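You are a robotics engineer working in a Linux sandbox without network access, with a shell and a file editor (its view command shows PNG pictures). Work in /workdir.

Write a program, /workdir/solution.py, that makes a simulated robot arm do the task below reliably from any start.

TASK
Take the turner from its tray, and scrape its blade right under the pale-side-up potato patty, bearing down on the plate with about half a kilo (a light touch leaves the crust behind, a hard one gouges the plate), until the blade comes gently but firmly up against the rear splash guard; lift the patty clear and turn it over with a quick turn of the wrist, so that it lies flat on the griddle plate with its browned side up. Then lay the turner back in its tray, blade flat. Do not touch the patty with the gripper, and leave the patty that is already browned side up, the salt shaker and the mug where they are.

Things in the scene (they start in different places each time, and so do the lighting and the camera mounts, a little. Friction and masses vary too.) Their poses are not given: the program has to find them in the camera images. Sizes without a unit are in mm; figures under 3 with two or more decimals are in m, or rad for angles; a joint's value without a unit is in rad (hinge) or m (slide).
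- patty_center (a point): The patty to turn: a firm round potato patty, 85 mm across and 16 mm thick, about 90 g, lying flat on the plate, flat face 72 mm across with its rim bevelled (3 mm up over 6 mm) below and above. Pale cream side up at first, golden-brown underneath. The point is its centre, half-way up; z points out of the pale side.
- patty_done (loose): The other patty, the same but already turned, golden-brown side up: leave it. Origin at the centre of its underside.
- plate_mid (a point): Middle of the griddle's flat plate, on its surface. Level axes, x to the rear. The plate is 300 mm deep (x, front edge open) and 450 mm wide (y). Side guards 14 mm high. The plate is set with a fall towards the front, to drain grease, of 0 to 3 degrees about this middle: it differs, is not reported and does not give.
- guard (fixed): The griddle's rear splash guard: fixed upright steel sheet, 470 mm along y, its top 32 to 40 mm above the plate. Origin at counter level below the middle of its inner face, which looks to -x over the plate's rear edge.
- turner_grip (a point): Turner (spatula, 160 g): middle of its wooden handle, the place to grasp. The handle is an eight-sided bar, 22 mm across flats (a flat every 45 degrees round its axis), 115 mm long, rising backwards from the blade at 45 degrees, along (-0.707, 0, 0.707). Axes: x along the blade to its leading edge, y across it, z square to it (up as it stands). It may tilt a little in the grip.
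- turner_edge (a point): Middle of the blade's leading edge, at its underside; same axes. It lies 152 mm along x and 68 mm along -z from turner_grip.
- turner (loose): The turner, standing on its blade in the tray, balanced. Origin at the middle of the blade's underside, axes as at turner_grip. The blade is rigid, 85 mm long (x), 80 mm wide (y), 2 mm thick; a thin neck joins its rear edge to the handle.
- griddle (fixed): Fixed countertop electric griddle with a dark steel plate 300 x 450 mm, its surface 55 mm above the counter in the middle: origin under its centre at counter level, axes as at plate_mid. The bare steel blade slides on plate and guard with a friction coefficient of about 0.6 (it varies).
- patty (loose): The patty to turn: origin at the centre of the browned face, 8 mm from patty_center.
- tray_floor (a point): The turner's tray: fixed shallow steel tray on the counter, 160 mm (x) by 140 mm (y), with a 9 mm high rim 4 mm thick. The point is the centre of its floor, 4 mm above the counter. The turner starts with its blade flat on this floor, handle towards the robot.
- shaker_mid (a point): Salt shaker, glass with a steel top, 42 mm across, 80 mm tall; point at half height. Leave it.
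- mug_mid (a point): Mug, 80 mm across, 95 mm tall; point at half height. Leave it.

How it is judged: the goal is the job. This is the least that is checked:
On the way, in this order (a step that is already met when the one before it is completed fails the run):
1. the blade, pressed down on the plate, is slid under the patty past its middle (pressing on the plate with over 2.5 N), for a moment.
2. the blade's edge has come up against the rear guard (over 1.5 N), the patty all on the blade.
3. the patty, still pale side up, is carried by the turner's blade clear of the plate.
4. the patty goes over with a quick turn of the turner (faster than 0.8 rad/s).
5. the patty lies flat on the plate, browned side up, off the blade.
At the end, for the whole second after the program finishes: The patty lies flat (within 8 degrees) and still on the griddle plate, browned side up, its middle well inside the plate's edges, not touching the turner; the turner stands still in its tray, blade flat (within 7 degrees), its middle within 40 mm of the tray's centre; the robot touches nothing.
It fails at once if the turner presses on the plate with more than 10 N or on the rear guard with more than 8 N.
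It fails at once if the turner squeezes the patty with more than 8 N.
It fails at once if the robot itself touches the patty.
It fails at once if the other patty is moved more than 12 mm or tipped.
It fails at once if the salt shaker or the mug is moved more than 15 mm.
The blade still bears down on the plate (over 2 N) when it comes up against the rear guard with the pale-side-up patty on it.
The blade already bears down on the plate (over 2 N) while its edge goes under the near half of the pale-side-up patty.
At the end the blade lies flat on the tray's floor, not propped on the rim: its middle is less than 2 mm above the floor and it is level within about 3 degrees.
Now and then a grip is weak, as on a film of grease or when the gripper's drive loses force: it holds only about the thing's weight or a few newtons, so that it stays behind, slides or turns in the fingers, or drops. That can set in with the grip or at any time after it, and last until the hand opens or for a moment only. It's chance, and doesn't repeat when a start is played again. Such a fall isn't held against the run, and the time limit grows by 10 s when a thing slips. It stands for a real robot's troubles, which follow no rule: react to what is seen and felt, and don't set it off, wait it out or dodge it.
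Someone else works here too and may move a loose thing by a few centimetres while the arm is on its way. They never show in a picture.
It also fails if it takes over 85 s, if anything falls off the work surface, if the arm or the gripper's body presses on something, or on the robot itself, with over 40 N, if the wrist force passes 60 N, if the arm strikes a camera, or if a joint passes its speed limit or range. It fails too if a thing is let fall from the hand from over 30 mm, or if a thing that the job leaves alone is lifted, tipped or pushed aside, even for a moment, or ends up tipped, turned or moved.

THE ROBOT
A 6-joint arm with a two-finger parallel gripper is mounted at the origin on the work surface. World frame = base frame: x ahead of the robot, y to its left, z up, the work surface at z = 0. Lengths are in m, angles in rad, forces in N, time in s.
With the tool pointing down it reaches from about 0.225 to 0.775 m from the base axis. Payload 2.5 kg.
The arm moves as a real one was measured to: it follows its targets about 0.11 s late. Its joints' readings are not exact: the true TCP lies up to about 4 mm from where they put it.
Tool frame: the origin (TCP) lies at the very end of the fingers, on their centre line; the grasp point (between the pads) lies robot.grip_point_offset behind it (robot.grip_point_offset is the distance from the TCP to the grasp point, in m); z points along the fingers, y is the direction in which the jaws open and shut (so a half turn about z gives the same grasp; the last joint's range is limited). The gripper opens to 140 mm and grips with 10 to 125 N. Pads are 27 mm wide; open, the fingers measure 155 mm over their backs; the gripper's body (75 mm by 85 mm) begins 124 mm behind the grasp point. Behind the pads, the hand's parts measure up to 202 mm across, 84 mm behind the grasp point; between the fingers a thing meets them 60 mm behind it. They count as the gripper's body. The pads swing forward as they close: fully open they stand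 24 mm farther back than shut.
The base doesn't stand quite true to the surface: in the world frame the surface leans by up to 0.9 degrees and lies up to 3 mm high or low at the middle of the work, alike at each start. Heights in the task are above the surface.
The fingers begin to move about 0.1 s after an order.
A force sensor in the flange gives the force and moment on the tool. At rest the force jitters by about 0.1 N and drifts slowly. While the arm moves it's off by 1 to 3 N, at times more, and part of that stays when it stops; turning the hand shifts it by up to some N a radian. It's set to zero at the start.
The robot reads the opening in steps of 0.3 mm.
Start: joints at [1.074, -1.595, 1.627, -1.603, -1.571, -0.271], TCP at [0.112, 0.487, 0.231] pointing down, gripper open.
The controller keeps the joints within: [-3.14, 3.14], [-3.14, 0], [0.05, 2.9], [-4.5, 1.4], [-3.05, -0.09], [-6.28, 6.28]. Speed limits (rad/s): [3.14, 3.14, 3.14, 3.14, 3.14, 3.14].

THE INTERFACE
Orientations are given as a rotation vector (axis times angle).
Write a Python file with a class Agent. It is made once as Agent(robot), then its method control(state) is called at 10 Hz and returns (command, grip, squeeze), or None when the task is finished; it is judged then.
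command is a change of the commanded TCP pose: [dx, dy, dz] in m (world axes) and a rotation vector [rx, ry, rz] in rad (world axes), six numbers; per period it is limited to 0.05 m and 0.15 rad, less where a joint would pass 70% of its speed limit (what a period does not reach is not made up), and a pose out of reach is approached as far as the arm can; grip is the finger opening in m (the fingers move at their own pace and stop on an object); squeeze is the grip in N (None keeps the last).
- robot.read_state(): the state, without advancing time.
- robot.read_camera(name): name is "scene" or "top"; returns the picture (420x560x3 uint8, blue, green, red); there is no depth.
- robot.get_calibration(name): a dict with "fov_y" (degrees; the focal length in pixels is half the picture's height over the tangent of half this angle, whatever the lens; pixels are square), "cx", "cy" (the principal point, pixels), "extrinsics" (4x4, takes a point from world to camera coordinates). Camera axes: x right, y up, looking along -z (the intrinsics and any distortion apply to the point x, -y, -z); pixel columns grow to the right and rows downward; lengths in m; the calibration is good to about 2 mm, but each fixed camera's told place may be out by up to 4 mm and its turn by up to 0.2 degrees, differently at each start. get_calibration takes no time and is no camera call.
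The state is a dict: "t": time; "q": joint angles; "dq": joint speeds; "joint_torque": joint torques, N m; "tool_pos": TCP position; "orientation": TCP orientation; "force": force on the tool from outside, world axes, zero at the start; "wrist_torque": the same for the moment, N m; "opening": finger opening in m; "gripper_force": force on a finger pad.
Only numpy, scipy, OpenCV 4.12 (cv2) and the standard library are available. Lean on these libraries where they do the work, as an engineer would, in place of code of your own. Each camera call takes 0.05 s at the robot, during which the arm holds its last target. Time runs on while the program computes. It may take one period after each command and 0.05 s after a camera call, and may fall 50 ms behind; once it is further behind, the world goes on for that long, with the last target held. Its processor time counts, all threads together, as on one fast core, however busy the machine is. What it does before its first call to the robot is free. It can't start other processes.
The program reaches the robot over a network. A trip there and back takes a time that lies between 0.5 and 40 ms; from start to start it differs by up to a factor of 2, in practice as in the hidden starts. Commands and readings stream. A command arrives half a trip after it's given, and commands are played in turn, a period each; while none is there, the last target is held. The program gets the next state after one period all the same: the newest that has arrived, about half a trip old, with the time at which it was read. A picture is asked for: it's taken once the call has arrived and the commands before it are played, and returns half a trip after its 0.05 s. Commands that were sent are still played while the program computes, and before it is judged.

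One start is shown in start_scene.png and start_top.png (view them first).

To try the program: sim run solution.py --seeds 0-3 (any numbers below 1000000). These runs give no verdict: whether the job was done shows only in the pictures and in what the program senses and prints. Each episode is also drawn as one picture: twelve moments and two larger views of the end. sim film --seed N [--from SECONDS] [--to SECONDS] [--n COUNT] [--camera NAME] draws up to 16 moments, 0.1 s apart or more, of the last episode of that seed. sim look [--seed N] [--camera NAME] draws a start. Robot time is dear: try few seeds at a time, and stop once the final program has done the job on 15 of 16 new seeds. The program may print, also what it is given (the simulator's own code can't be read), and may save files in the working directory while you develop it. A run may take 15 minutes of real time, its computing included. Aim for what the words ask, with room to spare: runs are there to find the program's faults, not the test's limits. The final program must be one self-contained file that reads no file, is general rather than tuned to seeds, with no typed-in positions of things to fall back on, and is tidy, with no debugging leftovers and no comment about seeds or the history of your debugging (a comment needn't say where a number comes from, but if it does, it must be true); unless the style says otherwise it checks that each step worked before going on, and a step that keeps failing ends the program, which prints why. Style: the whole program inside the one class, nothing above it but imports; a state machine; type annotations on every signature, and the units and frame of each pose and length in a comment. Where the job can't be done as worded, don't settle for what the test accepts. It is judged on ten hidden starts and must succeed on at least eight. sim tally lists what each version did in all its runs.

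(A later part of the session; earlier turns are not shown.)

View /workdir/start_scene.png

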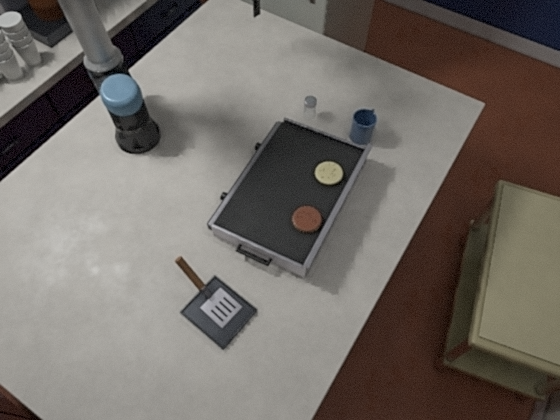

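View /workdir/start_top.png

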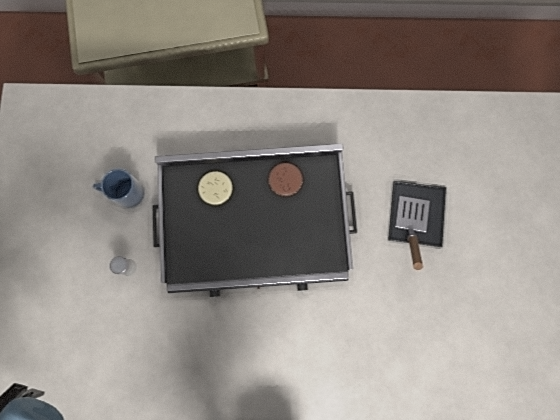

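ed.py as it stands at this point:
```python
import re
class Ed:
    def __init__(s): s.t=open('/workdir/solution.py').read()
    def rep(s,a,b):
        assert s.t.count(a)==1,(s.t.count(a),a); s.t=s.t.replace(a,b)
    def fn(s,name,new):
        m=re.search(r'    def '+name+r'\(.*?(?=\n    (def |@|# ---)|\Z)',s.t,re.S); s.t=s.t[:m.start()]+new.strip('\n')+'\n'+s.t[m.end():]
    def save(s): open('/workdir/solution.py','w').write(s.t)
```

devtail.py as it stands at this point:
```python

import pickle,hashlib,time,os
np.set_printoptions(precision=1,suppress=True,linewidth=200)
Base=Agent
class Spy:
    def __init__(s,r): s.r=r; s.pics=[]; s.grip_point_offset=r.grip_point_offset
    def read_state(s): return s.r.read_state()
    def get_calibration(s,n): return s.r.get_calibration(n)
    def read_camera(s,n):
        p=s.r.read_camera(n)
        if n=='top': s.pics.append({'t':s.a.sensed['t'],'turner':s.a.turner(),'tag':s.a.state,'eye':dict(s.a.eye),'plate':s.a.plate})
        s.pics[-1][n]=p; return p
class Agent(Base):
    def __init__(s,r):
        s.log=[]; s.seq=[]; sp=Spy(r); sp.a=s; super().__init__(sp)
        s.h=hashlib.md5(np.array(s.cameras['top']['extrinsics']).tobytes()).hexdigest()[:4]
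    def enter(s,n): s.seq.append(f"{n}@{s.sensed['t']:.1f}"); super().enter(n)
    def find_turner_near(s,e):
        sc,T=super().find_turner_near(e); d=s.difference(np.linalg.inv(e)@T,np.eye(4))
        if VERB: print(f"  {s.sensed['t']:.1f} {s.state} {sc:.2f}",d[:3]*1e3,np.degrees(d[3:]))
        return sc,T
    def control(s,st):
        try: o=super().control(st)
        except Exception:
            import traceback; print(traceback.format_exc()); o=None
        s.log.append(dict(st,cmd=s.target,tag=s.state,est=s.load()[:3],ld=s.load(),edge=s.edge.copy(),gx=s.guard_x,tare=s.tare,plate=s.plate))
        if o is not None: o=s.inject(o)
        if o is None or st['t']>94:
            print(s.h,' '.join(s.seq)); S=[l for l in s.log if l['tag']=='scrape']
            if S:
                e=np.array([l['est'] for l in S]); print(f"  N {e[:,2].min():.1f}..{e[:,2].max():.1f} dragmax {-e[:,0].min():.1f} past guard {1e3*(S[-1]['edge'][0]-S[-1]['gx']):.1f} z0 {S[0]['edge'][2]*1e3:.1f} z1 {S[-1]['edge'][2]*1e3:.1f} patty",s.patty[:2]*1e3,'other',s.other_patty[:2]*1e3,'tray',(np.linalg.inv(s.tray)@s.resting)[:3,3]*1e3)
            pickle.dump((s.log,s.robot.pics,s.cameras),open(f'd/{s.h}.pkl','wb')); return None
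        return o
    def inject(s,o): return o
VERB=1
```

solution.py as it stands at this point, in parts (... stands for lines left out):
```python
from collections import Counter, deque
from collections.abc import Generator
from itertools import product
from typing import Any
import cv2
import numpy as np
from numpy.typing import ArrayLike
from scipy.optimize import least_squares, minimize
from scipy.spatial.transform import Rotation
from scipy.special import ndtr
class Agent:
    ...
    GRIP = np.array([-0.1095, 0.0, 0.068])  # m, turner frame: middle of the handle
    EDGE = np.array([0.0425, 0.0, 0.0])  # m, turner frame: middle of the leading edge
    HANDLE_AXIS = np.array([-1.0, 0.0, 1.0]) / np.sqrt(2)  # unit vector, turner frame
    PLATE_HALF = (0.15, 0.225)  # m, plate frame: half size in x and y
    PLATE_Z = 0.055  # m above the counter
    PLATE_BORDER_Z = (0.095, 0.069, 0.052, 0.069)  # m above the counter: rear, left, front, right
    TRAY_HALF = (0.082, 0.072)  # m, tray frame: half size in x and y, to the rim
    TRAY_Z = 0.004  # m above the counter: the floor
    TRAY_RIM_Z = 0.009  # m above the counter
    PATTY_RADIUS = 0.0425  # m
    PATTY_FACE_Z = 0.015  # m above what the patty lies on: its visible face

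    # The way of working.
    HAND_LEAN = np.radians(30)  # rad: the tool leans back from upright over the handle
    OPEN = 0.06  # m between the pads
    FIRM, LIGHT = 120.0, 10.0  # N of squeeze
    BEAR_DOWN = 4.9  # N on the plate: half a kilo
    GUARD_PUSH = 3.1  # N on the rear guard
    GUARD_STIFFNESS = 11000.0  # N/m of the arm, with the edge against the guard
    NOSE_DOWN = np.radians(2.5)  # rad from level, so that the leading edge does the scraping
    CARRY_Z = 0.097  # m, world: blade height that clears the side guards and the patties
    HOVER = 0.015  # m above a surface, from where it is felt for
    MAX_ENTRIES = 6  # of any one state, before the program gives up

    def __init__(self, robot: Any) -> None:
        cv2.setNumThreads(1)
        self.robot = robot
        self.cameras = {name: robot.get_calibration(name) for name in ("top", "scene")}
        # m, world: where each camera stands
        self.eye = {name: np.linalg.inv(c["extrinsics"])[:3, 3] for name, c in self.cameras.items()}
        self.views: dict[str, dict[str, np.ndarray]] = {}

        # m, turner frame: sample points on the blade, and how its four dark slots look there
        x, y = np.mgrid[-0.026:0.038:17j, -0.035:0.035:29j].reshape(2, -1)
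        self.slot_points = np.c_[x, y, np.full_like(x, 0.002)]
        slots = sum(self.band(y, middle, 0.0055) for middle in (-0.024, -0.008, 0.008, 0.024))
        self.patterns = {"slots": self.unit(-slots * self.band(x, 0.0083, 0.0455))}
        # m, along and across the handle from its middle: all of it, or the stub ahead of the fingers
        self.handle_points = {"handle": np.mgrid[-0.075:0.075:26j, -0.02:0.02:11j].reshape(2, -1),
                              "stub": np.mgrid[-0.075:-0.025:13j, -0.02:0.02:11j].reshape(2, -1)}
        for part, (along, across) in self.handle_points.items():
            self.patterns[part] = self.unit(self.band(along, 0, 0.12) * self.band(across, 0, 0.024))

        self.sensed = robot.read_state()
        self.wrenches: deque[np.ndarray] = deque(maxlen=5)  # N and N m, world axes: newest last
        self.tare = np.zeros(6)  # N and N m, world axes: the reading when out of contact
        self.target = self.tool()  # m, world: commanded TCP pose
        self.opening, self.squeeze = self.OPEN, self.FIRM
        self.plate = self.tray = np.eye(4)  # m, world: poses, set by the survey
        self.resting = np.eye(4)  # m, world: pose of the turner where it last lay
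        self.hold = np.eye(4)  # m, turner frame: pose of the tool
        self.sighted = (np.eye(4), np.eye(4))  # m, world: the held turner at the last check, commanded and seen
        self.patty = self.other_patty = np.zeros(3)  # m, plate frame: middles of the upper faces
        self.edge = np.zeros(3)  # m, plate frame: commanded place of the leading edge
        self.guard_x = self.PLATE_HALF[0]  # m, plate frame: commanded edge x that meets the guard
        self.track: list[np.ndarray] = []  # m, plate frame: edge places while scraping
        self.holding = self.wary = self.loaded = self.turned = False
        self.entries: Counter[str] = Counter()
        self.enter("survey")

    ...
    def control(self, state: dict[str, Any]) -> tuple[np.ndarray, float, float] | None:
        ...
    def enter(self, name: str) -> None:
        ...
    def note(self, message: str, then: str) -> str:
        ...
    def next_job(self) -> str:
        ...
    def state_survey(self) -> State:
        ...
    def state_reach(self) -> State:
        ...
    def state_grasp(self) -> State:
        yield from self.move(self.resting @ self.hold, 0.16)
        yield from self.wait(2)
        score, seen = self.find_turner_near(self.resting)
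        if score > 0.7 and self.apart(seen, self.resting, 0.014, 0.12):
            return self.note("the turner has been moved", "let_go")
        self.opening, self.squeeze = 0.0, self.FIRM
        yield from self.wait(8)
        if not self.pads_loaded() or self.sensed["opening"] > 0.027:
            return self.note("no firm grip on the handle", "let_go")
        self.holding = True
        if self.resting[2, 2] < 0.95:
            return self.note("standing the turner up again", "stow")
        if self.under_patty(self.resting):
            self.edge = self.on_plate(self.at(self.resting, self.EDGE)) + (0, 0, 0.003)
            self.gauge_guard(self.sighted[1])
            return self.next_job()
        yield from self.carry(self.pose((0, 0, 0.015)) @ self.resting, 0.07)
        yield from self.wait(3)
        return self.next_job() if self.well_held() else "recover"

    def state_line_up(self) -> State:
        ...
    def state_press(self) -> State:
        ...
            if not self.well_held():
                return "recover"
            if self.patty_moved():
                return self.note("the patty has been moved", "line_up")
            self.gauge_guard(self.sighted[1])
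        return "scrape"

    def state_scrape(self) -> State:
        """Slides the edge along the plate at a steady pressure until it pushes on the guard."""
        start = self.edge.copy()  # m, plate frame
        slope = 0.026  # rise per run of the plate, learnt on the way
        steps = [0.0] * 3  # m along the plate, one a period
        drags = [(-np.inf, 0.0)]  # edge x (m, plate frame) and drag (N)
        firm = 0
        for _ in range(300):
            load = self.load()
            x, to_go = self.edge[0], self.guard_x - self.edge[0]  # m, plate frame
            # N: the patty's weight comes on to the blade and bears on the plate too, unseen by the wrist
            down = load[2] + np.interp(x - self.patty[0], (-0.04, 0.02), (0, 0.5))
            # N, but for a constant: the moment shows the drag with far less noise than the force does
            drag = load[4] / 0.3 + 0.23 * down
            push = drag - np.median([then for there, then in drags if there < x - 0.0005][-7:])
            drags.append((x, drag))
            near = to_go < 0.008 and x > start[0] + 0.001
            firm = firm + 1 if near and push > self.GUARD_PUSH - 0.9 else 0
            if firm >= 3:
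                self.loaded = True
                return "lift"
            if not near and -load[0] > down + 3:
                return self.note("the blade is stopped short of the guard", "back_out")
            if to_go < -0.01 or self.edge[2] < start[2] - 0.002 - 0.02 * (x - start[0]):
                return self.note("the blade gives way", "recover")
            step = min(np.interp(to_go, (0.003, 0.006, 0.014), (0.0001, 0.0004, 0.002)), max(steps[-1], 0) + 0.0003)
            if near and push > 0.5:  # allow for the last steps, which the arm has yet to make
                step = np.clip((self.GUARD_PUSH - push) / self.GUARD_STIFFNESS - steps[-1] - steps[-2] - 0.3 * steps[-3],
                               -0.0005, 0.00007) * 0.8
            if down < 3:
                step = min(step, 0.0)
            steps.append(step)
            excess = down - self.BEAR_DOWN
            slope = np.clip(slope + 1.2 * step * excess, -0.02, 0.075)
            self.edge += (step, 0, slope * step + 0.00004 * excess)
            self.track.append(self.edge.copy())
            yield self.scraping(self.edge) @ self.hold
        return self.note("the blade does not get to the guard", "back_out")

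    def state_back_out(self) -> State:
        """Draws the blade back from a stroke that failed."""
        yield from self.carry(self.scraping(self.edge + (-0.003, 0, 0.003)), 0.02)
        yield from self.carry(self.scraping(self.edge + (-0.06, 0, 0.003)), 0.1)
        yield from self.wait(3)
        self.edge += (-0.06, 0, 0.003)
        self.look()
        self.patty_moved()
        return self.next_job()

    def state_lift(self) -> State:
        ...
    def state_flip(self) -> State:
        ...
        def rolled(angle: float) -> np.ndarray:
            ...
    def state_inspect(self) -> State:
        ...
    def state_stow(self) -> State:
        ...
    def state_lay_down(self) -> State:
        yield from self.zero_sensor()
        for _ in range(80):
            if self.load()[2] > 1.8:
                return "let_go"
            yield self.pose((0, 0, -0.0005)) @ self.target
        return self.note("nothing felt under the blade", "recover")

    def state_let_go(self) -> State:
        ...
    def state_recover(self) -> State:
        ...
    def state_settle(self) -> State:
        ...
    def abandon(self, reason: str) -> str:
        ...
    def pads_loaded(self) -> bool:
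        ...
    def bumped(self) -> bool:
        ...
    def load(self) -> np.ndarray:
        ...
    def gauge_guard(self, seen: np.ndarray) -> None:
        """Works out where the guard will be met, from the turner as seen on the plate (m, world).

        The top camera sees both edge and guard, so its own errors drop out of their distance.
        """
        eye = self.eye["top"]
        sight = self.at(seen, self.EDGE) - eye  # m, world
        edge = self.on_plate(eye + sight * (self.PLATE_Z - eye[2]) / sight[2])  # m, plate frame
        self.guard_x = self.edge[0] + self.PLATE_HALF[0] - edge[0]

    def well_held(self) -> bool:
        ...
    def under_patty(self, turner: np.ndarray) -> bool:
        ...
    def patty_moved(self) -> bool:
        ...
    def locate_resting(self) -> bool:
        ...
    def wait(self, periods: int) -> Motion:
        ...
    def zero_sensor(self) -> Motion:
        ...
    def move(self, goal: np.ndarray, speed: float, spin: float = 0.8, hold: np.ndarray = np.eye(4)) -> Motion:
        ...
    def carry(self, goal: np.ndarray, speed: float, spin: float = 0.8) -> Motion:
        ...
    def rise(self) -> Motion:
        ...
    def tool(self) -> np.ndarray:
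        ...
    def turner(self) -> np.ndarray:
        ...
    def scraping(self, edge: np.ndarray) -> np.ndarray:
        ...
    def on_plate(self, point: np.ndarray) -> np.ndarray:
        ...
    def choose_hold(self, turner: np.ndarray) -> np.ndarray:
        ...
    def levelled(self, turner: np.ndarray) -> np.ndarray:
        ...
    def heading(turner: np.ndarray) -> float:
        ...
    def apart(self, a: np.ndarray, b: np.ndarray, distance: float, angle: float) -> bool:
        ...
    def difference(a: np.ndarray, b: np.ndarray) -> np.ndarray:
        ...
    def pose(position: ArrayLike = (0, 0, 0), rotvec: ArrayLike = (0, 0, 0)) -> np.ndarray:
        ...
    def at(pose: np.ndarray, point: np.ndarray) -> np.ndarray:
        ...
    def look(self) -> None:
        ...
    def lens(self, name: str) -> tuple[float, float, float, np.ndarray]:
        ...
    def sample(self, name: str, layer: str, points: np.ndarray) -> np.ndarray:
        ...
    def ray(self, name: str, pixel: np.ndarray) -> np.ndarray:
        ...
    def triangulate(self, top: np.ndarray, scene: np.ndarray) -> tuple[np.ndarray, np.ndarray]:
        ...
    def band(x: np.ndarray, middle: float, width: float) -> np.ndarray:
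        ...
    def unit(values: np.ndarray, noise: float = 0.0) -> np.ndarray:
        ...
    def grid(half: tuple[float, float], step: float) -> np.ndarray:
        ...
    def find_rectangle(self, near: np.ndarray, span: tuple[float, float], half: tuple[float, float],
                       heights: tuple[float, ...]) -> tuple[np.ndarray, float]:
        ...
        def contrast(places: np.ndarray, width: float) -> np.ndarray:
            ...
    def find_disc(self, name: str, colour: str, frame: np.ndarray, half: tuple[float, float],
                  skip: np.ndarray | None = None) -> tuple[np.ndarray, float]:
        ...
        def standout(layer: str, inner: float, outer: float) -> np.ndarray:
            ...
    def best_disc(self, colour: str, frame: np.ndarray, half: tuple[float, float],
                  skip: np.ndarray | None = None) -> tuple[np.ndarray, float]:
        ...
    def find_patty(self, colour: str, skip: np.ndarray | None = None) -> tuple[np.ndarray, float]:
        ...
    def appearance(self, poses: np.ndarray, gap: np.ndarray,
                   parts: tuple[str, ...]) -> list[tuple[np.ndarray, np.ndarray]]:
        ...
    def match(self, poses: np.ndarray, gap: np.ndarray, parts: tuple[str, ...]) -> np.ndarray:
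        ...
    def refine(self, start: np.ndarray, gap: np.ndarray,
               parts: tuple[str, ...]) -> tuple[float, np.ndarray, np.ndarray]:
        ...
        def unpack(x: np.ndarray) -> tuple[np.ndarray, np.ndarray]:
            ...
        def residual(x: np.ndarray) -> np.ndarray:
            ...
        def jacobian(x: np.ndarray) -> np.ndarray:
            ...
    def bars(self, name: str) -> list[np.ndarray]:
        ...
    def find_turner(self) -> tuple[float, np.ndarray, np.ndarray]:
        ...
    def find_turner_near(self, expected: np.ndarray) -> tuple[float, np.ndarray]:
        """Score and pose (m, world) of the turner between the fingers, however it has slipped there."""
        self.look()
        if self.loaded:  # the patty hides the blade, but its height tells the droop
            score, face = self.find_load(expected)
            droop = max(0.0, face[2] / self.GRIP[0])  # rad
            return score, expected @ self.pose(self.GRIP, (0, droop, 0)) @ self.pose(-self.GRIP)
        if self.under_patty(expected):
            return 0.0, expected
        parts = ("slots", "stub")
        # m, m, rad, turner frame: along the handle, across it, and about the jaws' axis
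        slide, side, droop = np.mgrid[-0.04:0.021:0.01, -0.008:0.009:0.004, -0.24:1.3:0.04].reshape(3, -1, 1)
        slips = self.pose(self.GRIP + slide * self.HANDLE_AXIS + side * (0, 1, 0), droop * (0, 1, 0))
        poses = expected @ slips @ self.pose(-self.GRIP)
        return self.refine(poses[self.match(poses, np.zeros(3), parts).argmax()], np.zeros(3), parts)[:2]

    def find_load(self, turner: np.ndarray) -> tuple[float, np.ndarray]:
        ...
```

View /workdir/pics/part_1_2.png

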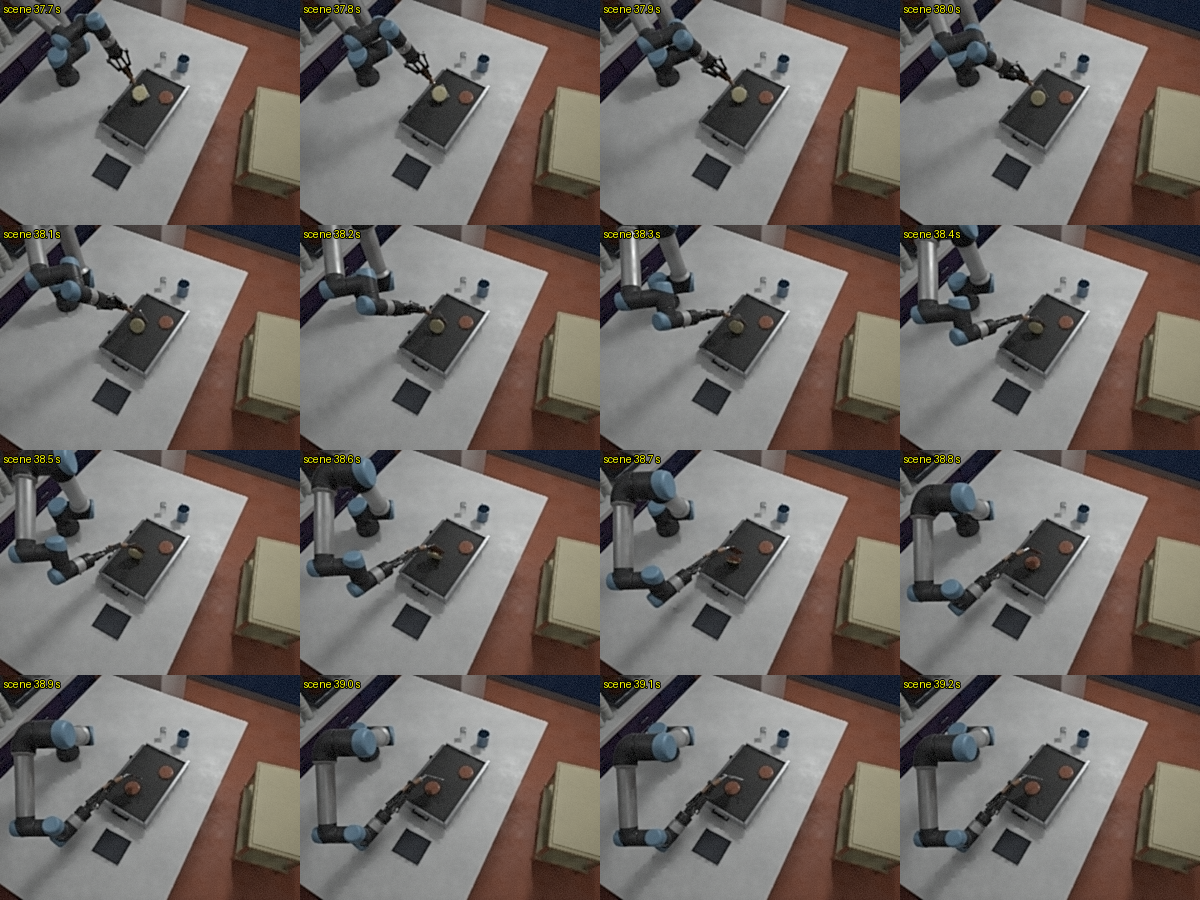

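```bash
cd /workdir; python3 - <<'E'
from ed import *
e=Ed()
e.rep("11000.0","16000.0");e.rep("np.radians(2.5)","np.radians(1.8)")
e.rep("yield from self.carry(self.pose((0, 0, 0.015)) @ self.resting, 0.07)","yield from self.move(self.pose((0, 0, 0.015)) @ self.target, 0.07)")
e.rep("self.load()[2] > 1.8","self.load()[2] > 2.5")
e.rep('''        parts = ("slots", "stub")
''','')
e.rep('''        return self.refine(poses[self.match(poses, np.zeros(3), parts).argmax()], np.zeros(3), parts)[:2]''','''        best = poses[self.match(poses, np.zeros(3), ("slots", "stub")).argmax()]
        return self.refine(best, np.zeros(3), ("slots",))[:2]''')
e.fn('state_scrape','''
    def state_scrape(self) -> State:
        """Slides the edge along the plate at a steady pressure until it pushes on the guard."""
        start = self.edge.copy()  # m, plate frame
        slope = 0.026  # rise per run of the plate, learnt on the way
        steps = [0.0] * 3  # m along the plate, one a period
        drags = [(-np.inf, 0.0)]  # edge x (m, plate frame) and drag (N)
        firm = 0
        for _ in range(300):
            load = self.load()
            x, to_go = self.edge[0], self.guard_x - self.edge[0]  # m, plate frame
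            # N beyond the blade's own friction. The moment shows it with far less noise than the
            # force does: the edge is 0.3 m below the flange and 0.25 m ahead of it.
            drag = (load[4] + 0.25 * load[2]) / 0.3 - self.FRICTION * load[2]
            usual = np.median([then for there, then in drags if there < x - 0.0005][-5:])
            drags.append((x, drag))
            push = drag - usual  # N: what the last half millimetre has added
            # N on the plate: the patty adds its weight, and more as it wedges against the guard,
            # neither of which passes through the wrist.
            down = load[2] + np.interp(x - self.patty[0], (-0.04, 0.02), (0, 0.5 + 0.35 * np.clip(usual, 0, 5)))
            near = to_go < self.guard_doubt + 0.005 and x > start[0] + 0.001
            firm = firm + (push > self.GUARD_PUSH - 1) if near and push > 1 else 0
            if firm >= 4:
                self.loaded = True
                return "lift"
            if drag > 9:
                return self.note("the blade is stopped short of the guard", "back_out")
            if to_go < -0.01 or self.edge[2] < start[2] - 0.002 - 0.02 * (x - start[0]):
                return self.note("the blade gives way", "recover")
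            step = np.interp(to_go - self.guard_doubt, (0, 0.002, 0.009), (0.0001, 0.0004, 0.002))
            step = min(step, max(steps[-1], 0) + 0.0003)
            if near and push > 0.5:
                pending = steps[-1] + steps[-2] + 0.3 * steps[-3]  # m that the arm has yet to make
                step = 0.8 * np.clip((self.GUARD_PUSH - push) / self.GUARD_STIFFNESS - pending, -0.0005, 0.00007)
            if down < 3:
                step = min(step, 0.0)
            steps.append(step)
            excess = down - self.BEAR_DOWN
            slope = np.clip(slope + 1.2 * step * excess, -0.02, 0.075)
            self.edge += (step, 0, slope * step + 0.00004 * excess)
            self.track.append(self.edge.copy())
            yield self.scraping(self.edge) @ self.hold
        return self.note("the blade does not get to the guard", "back_out")
''')
e.rep("    PATTY_RADIUS = 0.0425","    FRICTION = 0.6  # of the blade on the plate\n    PATTY_RADIUS = 0.0425")
e.rep("        self.track: list","        self.guard_doubt = 0.0  # m: how much sooner than that it may be met\n        self.track: list")
e.rep("        self.guard_x = self.edge[0] + self.PLATE_HALF[0] - edge[0]\n","        self.guard_x = self.edge[0] + self.PLATE_HALF[0] - edge[0]\n        self.guard_doubt = 0.005 if self.under_patty(seen) else 0.002\n")
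e.save()
s=open('devtail.py').read()
s=s.replace("            pickle.dump(","""            if S:
                ld=np.array([l['ld'] for l in S]);x=np.array([l['edge'][0] for l in S]);dr=ld[:,4]/.3+.23*ld[:,2];b=np.median(dr[(x<x[-1]-.0007)][-8:]);P=(dr-b)[x>x[-1]-.0007]
                print(f"  wedge {b:.1f} max {dr[x<x[-1]-.0007].max():.1f} push",P[np.argmax(P>.5):],'Fz',ld[-4:,2])
            pickle.dump(""")
s=s.replace("        if o is not None: o=s.inject(o)","        if o is not None: o=s.inject(o)\n        if len(s.log)%100==0 and DUMP: pickle.dump((s.log,s.robot.pics,s.cameras),open(f'd/{s.h}.pkl','wb'))")+"DUMP=0\n"
open('devtail.py','w').write(s)
E
cat solution.py devtail.py > dev.py; sim run dev.py --seeds 3-7
```

```text
seed 3: ran (47.41 s, 0.96 s of it while the program computed)
  peaks (forces smoothed over 0.04 s; joint_speed as a share of its limit): {'wrist_N': 8.09, 'joint_speed': 0.57}
  printed:
      5.7 grasp 0.97 [-0.6 -0.5 -0.4] [-0.4  0.3  0.2]
      7.5 grasp 0.97 [-0.2 -0.7  0.3] [-0.6  1.1  0. ]
      10.8 line_up 0.97 [-0.8  1.9 -1.8] [ 0.2 -0.1  0.1]
      16.8 press 0.97 [ 0.5 -0.1  0.9] [ 0.  -0.5 -0. ]
      30.4 lift 1.00 [-1.3  0.  -2. ] [-0.   1.1  0. ]
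      32.5 flip 1.00 [-2.5  0.  -3.8] [ 0.  2. -0.]
      37.7 inspect 0.96 [-0.6  1.1  0.5] [ 1.2 -2.  -0.2]
      40.3 stow 0.97 [ 1.  -2.9  1.1] [-0.3 -0.4 -0.1]
    46.0 s: finished
    693c survey@0.0 reach@0.1 grasp@4.1 line_up@7.5 press@10.8 scrape@16.8 lift@28.7 flip@30.4 inspect@37.6 stow@37.7 lay_down@41.8 let_go@44.2 end@46.0
      N 2.8..6.3 dragmax 7.6 past guard 1.0 z0 53.9 z1 58.2 patty [-29. -89.] other [89.3 88.5] tray [ 0.7 -1.9  5.6]
      wedge 2.0 max 2.2 push [0.8 1.8 1.  0.9 1.8 2.3 1.8 1.7 2.2 2.2 1.7 1.9] Fz [4.7 4.6 4.1 4. ]
seed 4: ran (50.47 s, 0.93 s of it while the program computed)
  peaks (forces smoothed over 0.04 s; joint_speed as a share of its limit): {'wrist_N': 10.08, 'joint_speed': 0.57}
  printed:
      5.4 grasp 0.95 [-0.6  0.   0.2] [ 0.6 -0.   0.1]
      7.4 grasp 0.96 [-0.6  1.2 -0.3] [-0.   0.2 -0.1]
      11.3 line_up 0.93 [ 0.1 -0.1  4.8] [-0.4 -0.8 -0.1]
      18.5 press 0.91 [1.  0.4 0.7] [ 0.5 -0.3 -0. ]
      33.0 lift 0.75 [-1.1  0.  -1.8] [-0.   0.9  0. ]
      34.8 flip 0.86 [-0.7  0.  -1.2] [0.  0.6 0. ]
      40.0 inspect 0.91 [ 1.1 -2.2  1.9] [-0.4 -2.5 -0.2]
      42.9 stow 0.96 [ 0.8  3.3 -5. ] [ 0.6  1.2 -0.4]
    49.0 s: finished
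    1828 survey@0.0 reach@0.1 grasp@3.9 line_up@7.4 press@11.3 scrape@18.5 lift@31.3 flip@33.0 inspect@40.0 stow@40.0 lay_down@44.4 let_go@47.2 end@49.0
      N 2.3..7.0 dragmax 9.4 past guard 2.4 z0 49.7 z1 56.6 patty [-29.  19.] other [ 82.4 -90. ] tray [0.8 0.7 3.4]
      wedge 3.5 max 4.5 push [2.  2.6 0.9 0.8 1.7 2.2 1.7 2.  2.4 2.1 1.9] Fz [3.9 4.  3.5 3.2]
seed 5: ran (50.15 s, 1.1 s of it while the program computed)
  peaks (forces smoothed over 0.04 s; joint_speed as a share of its limit): {'wrist_N': 8.82, 'joint_speed': 0.56}
  printed:
      5.7 grasp 0.96 [-0.2 -0.7 -0.6] [-0.2 -0.   0.5]
      7.6 grasp 0.96 [-0.  -1.3 -0.9] [ 0.3 -0.   0.1]
      11.2 line_up 0.94 [-0.4  1.3  1.4] [ 0.4  0.4 -0.1]
      18.4 press 0.94 [ 1.  -0.3  1.5] [0.4 0.2 0.1]
      32.9 lift 1.07 [-2.2  0.  -3.5] [-0.   1.8  0. ]
      34.9 flip 1.04 [0. 0. 0.] [-0. -0. -0.]
      40.1 inspect 0.95 [ 0.  -1.1 -0.1] [ 1.6 -1.2 -0.7]
      42.9 stow 0.96 [ 0.2 -0.2 -1.5] [ 0.2 -0.  -0.1]
    48.7 s: finished
    33eb survey@0.0 reach@0.1 grasp@4.1 line_up@7.6 press@11.2 scrape@18.4 lift@31.2 flip@32.9 inspect@40.0 stow@40.1 lay_down@44.4 let_go@46.9 end@48.7
      N 3.5..6.3 dragmax 7.5 past guard 1.4 z0 52.0 z1 55.5 patty [-24.  -91.6] other [ 73.  114.4] tray [-0.5 -2.1  2.3]
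      wedge 1.0 max 1.3 push [1.8 2.7 0.6 0.3 1.2 2.5 1.7 0.8 1.2 1.9 2.  1.9 2.2 2.3 1.9 1.9 2.2] Fz [5.  4.7 4.4 4.2]
seed 6: ran (48.85 s, 0.85 s of it while the program computed)
  peaks (forces smoothed over 0.04 s; joint_speed as a share of its limit): {'wrist_N': 8.71, 'joint_speed': 0.55}
  printed:
      5.4 grasp 0.95 [-1.  -0.  -0.4] [-0.5  1.2  0.1]
      7.3 grasp 0.95 [-0.7  0.6 -0.4] [-0.3 -0.2  0.1]
      10.5 line_up 0.96 [-0.6  1.6 -0.9] [ 0.6 -0.2  0. ]
      17.4 press 0.95 [ 0.8 -0.4  1.2] [-0.5 -0.1  0.3]
      31.7 lift 0.72 [-1.6  0.  -2.6] [-0.   1.4  0. ]
      33.7 flip 0.78 [-0.6 -0.  -1. ] [ 0.   0.5 -0. ]
      39.0 inspect 0.96 [-1.5  0.7  1.9] [ 1.2 -0.8 -0.3]
      41.6 stow 0.95 [ 1.5 -2.3 -1.5] [ 0.5  0.7 -0.3]
    47.4 s: finished
    5e35 survey@0.0 reach@0.1 grasp@3.8 line_up@7.3 press@10.5 scrape@17.4 lift@30.0 flip@31.7 inspect@38.9 stow@39.0 lay_down@43.1 let_go@45.6 end@47.4
      N 2.9..5.4 dragmax 8.5 past guard 1.2 z0 52.6 z1 54.5 patty [-27.2 -87.2] other [87.4 89. ] tray [0.  0.7 4.9]
      wedge 2.1 max 2.5 push [1.3 2.7 1.2 0.5 1.3 2.1 2.  1.6 2.1 2.4 1.9 1.8] Fz [4.6 4.6 4.1 4.3]
seed 7: ran (48.91 s, 0.89 s of it while the program computed)
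  peaks (forces smoothed over 0.04 s; joint_speed as a share of its limit): {'wrist_N': 7.42, 'joint_speed': 0.57}
  printed:
      5.3 grasp 0.97 [-0.7 -0.1 -0.4] [0.1 1.3 0.2]
      7.2 grasp 0.97 [-0.2  0.9  0.1] [-0.3 -0.1 -0. ]
      11.2 line_up 0.95 [-0.6  3.2 -1.9] [0.8 1.5 0.5]
      18.6 press 0.96 [1.5 0.2 1.3] [0.8 0.9 0.4]
      31.9 lift 0.92 [-1.3  0.  -2.1] [ 0.   1.1 -0. ]
      33.7 flip 0.92 [-1.6 -0.  -2.5] [ 0.   1.3 -0. ]
      38.9 inspect 0.95 [-0.8 -0.7 -0.4] [ 1.8 -1.2 -0.6]
      41.8 stow 0.97 [ 0.6 -2.6  0.9] [-0.1 -0.5 -0. ]
    47.5 s: finished
    ee8e survey@0.0 reach@0.1 grasp@3.8 line_up@7.2 press@11.2 scrape@18.6 lift@30.2 flip@31.9 inspect@38.8 stow@38.9 lay_down@43.3 let_go@45.7 end@47.5
      N 3.2..6.5 dragmax 6.8 past guard 0.8 z0 50.9 z1 56.7 patty [-29.6  20. ] other [  77.2 -101.2] tray [0.7 0.5 5.6]
      wedge 1.2 max 1.6 push [1.4 2.  0.9 1.  1.6 2.1 1.7 1.7 2.2 2.2 1.8 2.1 2.6 2.2 2. ] Fz [4.4 4.9 4.3 4.3]
seed 3 drawn, picture: /workdir/pics/film_22_3.png
seed 4 drawn, picture: /workdir/pics/film_22_4.png
seed 5 drawn, picture: /workdir/pics/film_22_5.png
seed 6 drawn, picture: /workdir/pics/film_22_6.png
seed 7 drawn, picture: /workdir/pics/film_22_7.png
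5 run
```

```bash
cd /workdir; cat solution.py devtail.py > dev.py; cat >> dev.py <<'E'
_s=Agent.state_scrape
def sc(s):
    g=_s(s);m=[]
    for k,T in enumerate(g):
        if k==14:
            s.state='freeze'; yield from s.wait(45); s.state='scrape'
        m.append(s.load()[4])
        if s.guard_x-s.edge[0]<.002 and m[-1]-m[-4]>.15:
            s.state='freeze2'; yield from s.wait(45)
            for i in range(25):
                s.edge[0]-=.00002; yield s.plate@s.pose((-.00002,0,0))@np.linalg.inv(s.plate)@s.target
            return 'end'
        yield T
Agent.state_scrape=sc
VERB=0
E
sim run dev.py --seeds 7 | head -3; python3 - <<'E'
import pickle,numpy as np
np.set_printoptions(precision=3,suppress=True,linewidth=200,floatmode='fixed',sign=' ')
L=pickle.load(open('d/ee8e.pkl','rb'))[0]
for tag in('freeze','freeze2'):
  I=[i for i,l in enumerate(L) if l['tag']==tag];r=L[I[0]]['cmd'][:3,3]
  for i in list(range(I[0]-3,I[0]+8))+I[8::4]: l=L[i];print(f"{l['t']:.1f}",(l['cmd'][:3,3]-r)[[0,2]]*1e3,(l['tool_pos']-r)[[0,2]]*1e3,l['ld'])
  print()
E
```

```text
seed 7: ran (41.33 s, 0.75 s of it while the program computed)
  peaks (forces smoothed over 0.04 s; joint_speed as a share of its limit): {'wrist_N': 7.51, 'joint_speed': 0.32}
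  printed:
19.7 [-3.994 -0.050] [-8.083  0.418] [-3.203  0.282  4.937 -0.020 -0.633  0.057]
19.8 [-1.997 -0.029] [-6.068  0.445] [-3.246  0.674  5.021 -0.024 -0.642  0.055]
19.9 [ 0.000  0.000] [-4.060  0.476] [-3.601  0.920  5.195 -0.022 -0.672  0.048]
20.0 [ 0.000  0.000] [-2.050  0.519] [-3.542  0.393  5.861 -0.018 -0.705  0.052]
20.1 [ 0.000  0.000] [-0.265  0.627] [-3.069  1.121  6.062 -0.001 -0.753  0.059]
20.2 [ 0.000  0.000] [ 0.243  0.582] [-3.163  0.947  6.134 -0.015 -0.737  0.052]
20.3 [ 0.000  0.000] [ 0.317  0.588] [-3.495  0.907  6.170 -0.040 -0.688  0.039]
20.4 [ 0.000  0.000] [ 0.325  0.594] [-3.563  0.705  6.239 -0.073 -0.683  0.010]
20.5 [ 0.000  0.000] [ 0.328  0.601] [-3.475  0.752  6.453 -0.090 -0.681 -0.020]
20.6 [ 0.000  0.000] [ 0.329  0.601] [-3.573  0.296  6.258 -0.101 -0.688 -0.034]
20.7 [ 0.000  0.000] [ 0.326  0.598] [-3.674  0.430  5.918 -0.105 -0.671 -0.033]
20.8 [ 0.000  0.000] [ 0.328  0.595] [-3.703  0.645  6.426 -0.112 -0.682 -0.022]
21.2 [ 0.000  0.000] [ 0.329  0.601] [-3.708  0.391  6.098 -0.122 -0.685 -0.023]
21.6 [ 0.000  0.000] [ 0.326  0.598] [-3.647  0.147  6.127 -0.117 -0.673 -0.025]
22.0 [ 0.000  0.000] [ 0.326  0.598] [-3.713  0.605  6.263 -0.116 -0.682 -0.021]
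22.4 [ 0.000  0.000] [ 0.329  0.601] [-3.266  0.703  6.187 -0.110 -0.681 -0.021]
22.8 [ 0.000  0.000] [ 0.326  0.598] [-3.566  0.513  6.339 -0.108 -0.674 -0.021]
23.2 [ 0.000  0.000] [ 0.329  0.601] [-3.740  0.279  6.242 -0.108 -0.692 -0.019]
23.6 [ 0.000  0.000] [ 0.326  0.598] [-3.363  0.550  6.047 -0.110 -0.673 -0.022]
24.0 [ 0.000  0.000] [ 0.329  0.601] [-3.475  0.577  6.035 -0.109 -0.677 -0.017]
24.4 [ 0.000  0.000] [ 0.326  0.598] [-3.324  0.639  6.418 -0.102 -0.672 -0.027]

32.7 [-0.200 -0.003] [-0.449  0.136] [-4.775  0.898  3.942 -0.039  0.103  0.047]
32.8 [-0.100  0.010] [-0.343  0.149] [-4.636  0.596  4.137 -0.041  0.107  0.042]
32.9 [ 0.000  0.000] [-0.234  0.150] [-4.034  0.678  3.568 -0.014 -0.002  0.051]
33.0 [ 0.000  0.000] [-0.157  0.142] [-5.561  0.622  4.657 -0.022  0.282  0.025]
33.1 [ 0.000  0.000] [-0.108  0.153] [-6.991  0.774  5.224 -0.040  0.532 -0.009]
33.2 [ 0.000  0.000] [-0.103  0.158] [-7.036  0.836  5.275 -0.055  0.560 -0.024]
33.3 [ 0.000  0.000] [-0.097  0.165] [-6.925  0.569  5.634 -0.055  0.560 -0.013]
33.4 [ 0.000  0.000] [-0.097  0.165] [-6.589  1.092  5.190 -0.042  0.557 -0.012]
33.5 [ 0.000  0.000] [-0.097  0.165] [-6.926  0.493  5.210 -0.056  0.558 -0.020]
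33.6 [ 0.000  0.000] [-0.102  0.162] [-6.773  0.421  5.453 -0.052  0.552 -0.030]
33.7 [ 0.000  0.000] [-0.097  0.165] [-6.939  1.098  5.059 -0.043  0.541 -0.022]
33.8 [ 0.000  0.000] [-0.100  0.162] [-6.853  0.611  5.149 -0.052  0.561 -0.023]
34.2 [ 0.000  0.000] [-0.102  0.162] [-6.984  0.624  5.275 -0.054  0.546 -0.031]
34.6 [ 0.000  0.000] [-0.102  0.162] [-6.818  0.763  5.439 -0.049  0.556 -0.018]
35.0 [ 0.000  0.000] [-0.100  0.162] [-6.863  0.930  4.989 -0.052  0.553 -0.027]
35.4 [ 0.000  0.000] [-0.097  0.165] [-6.831  0.737  5.439 -0.057  0.563 -0.017]
35.8 [ 0.000  0.000] [-0.099  0.165] [-6.773  0.603  5.180 -0.044  0.553 -0.024]
36.2 [ 0.000  0.000] [-0.097  0.165] [-6.956  0.987  5.321 -0.058  0.565 -0.012]
36.6 [ 0.000  0.000] [-0.101  0.155] [-6.905  0.311  5.114 -0.054  0.553 -0.023]
37.0 [ 0.000  0.000] [-0.100  0.162] [-7.004  0.324  5.382 -0.050  0.561 -0.025]
37.4 [ 0.000  0.000] [-0.097  0.165] [-6.833  0.432  5.266 -0.055  0.553 -0.020]
37.8 [-0.080  0.000] [-0.116  0.160] [-5.654  0.570  4.846 -0.021  0.388  0.017]
38.2 [-0.160  0.000] [-0.150  0.152] [-4.077  0.858  3.948  0.039  0.098  0.074]
38.6 [-0.240  0.000] [-0.186  0.150] [-2.771  0.983  2.714  0.087 -0.182  0.111]
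39.0 [-0.320  0.000] [-0.225  0.144] [-1.385  1.024  2.122  0.110 -0.437  0.137]
39.4 [-0.399  0.000] [-0.263  0.139] [-0.194  0.861  1.527  0.140 -0.670  0.170]
39.8 [-0.479  0.000] [-0.311  0.147] [ 0.640  0.707  0.983  0.105 -0.823  0.172]
```

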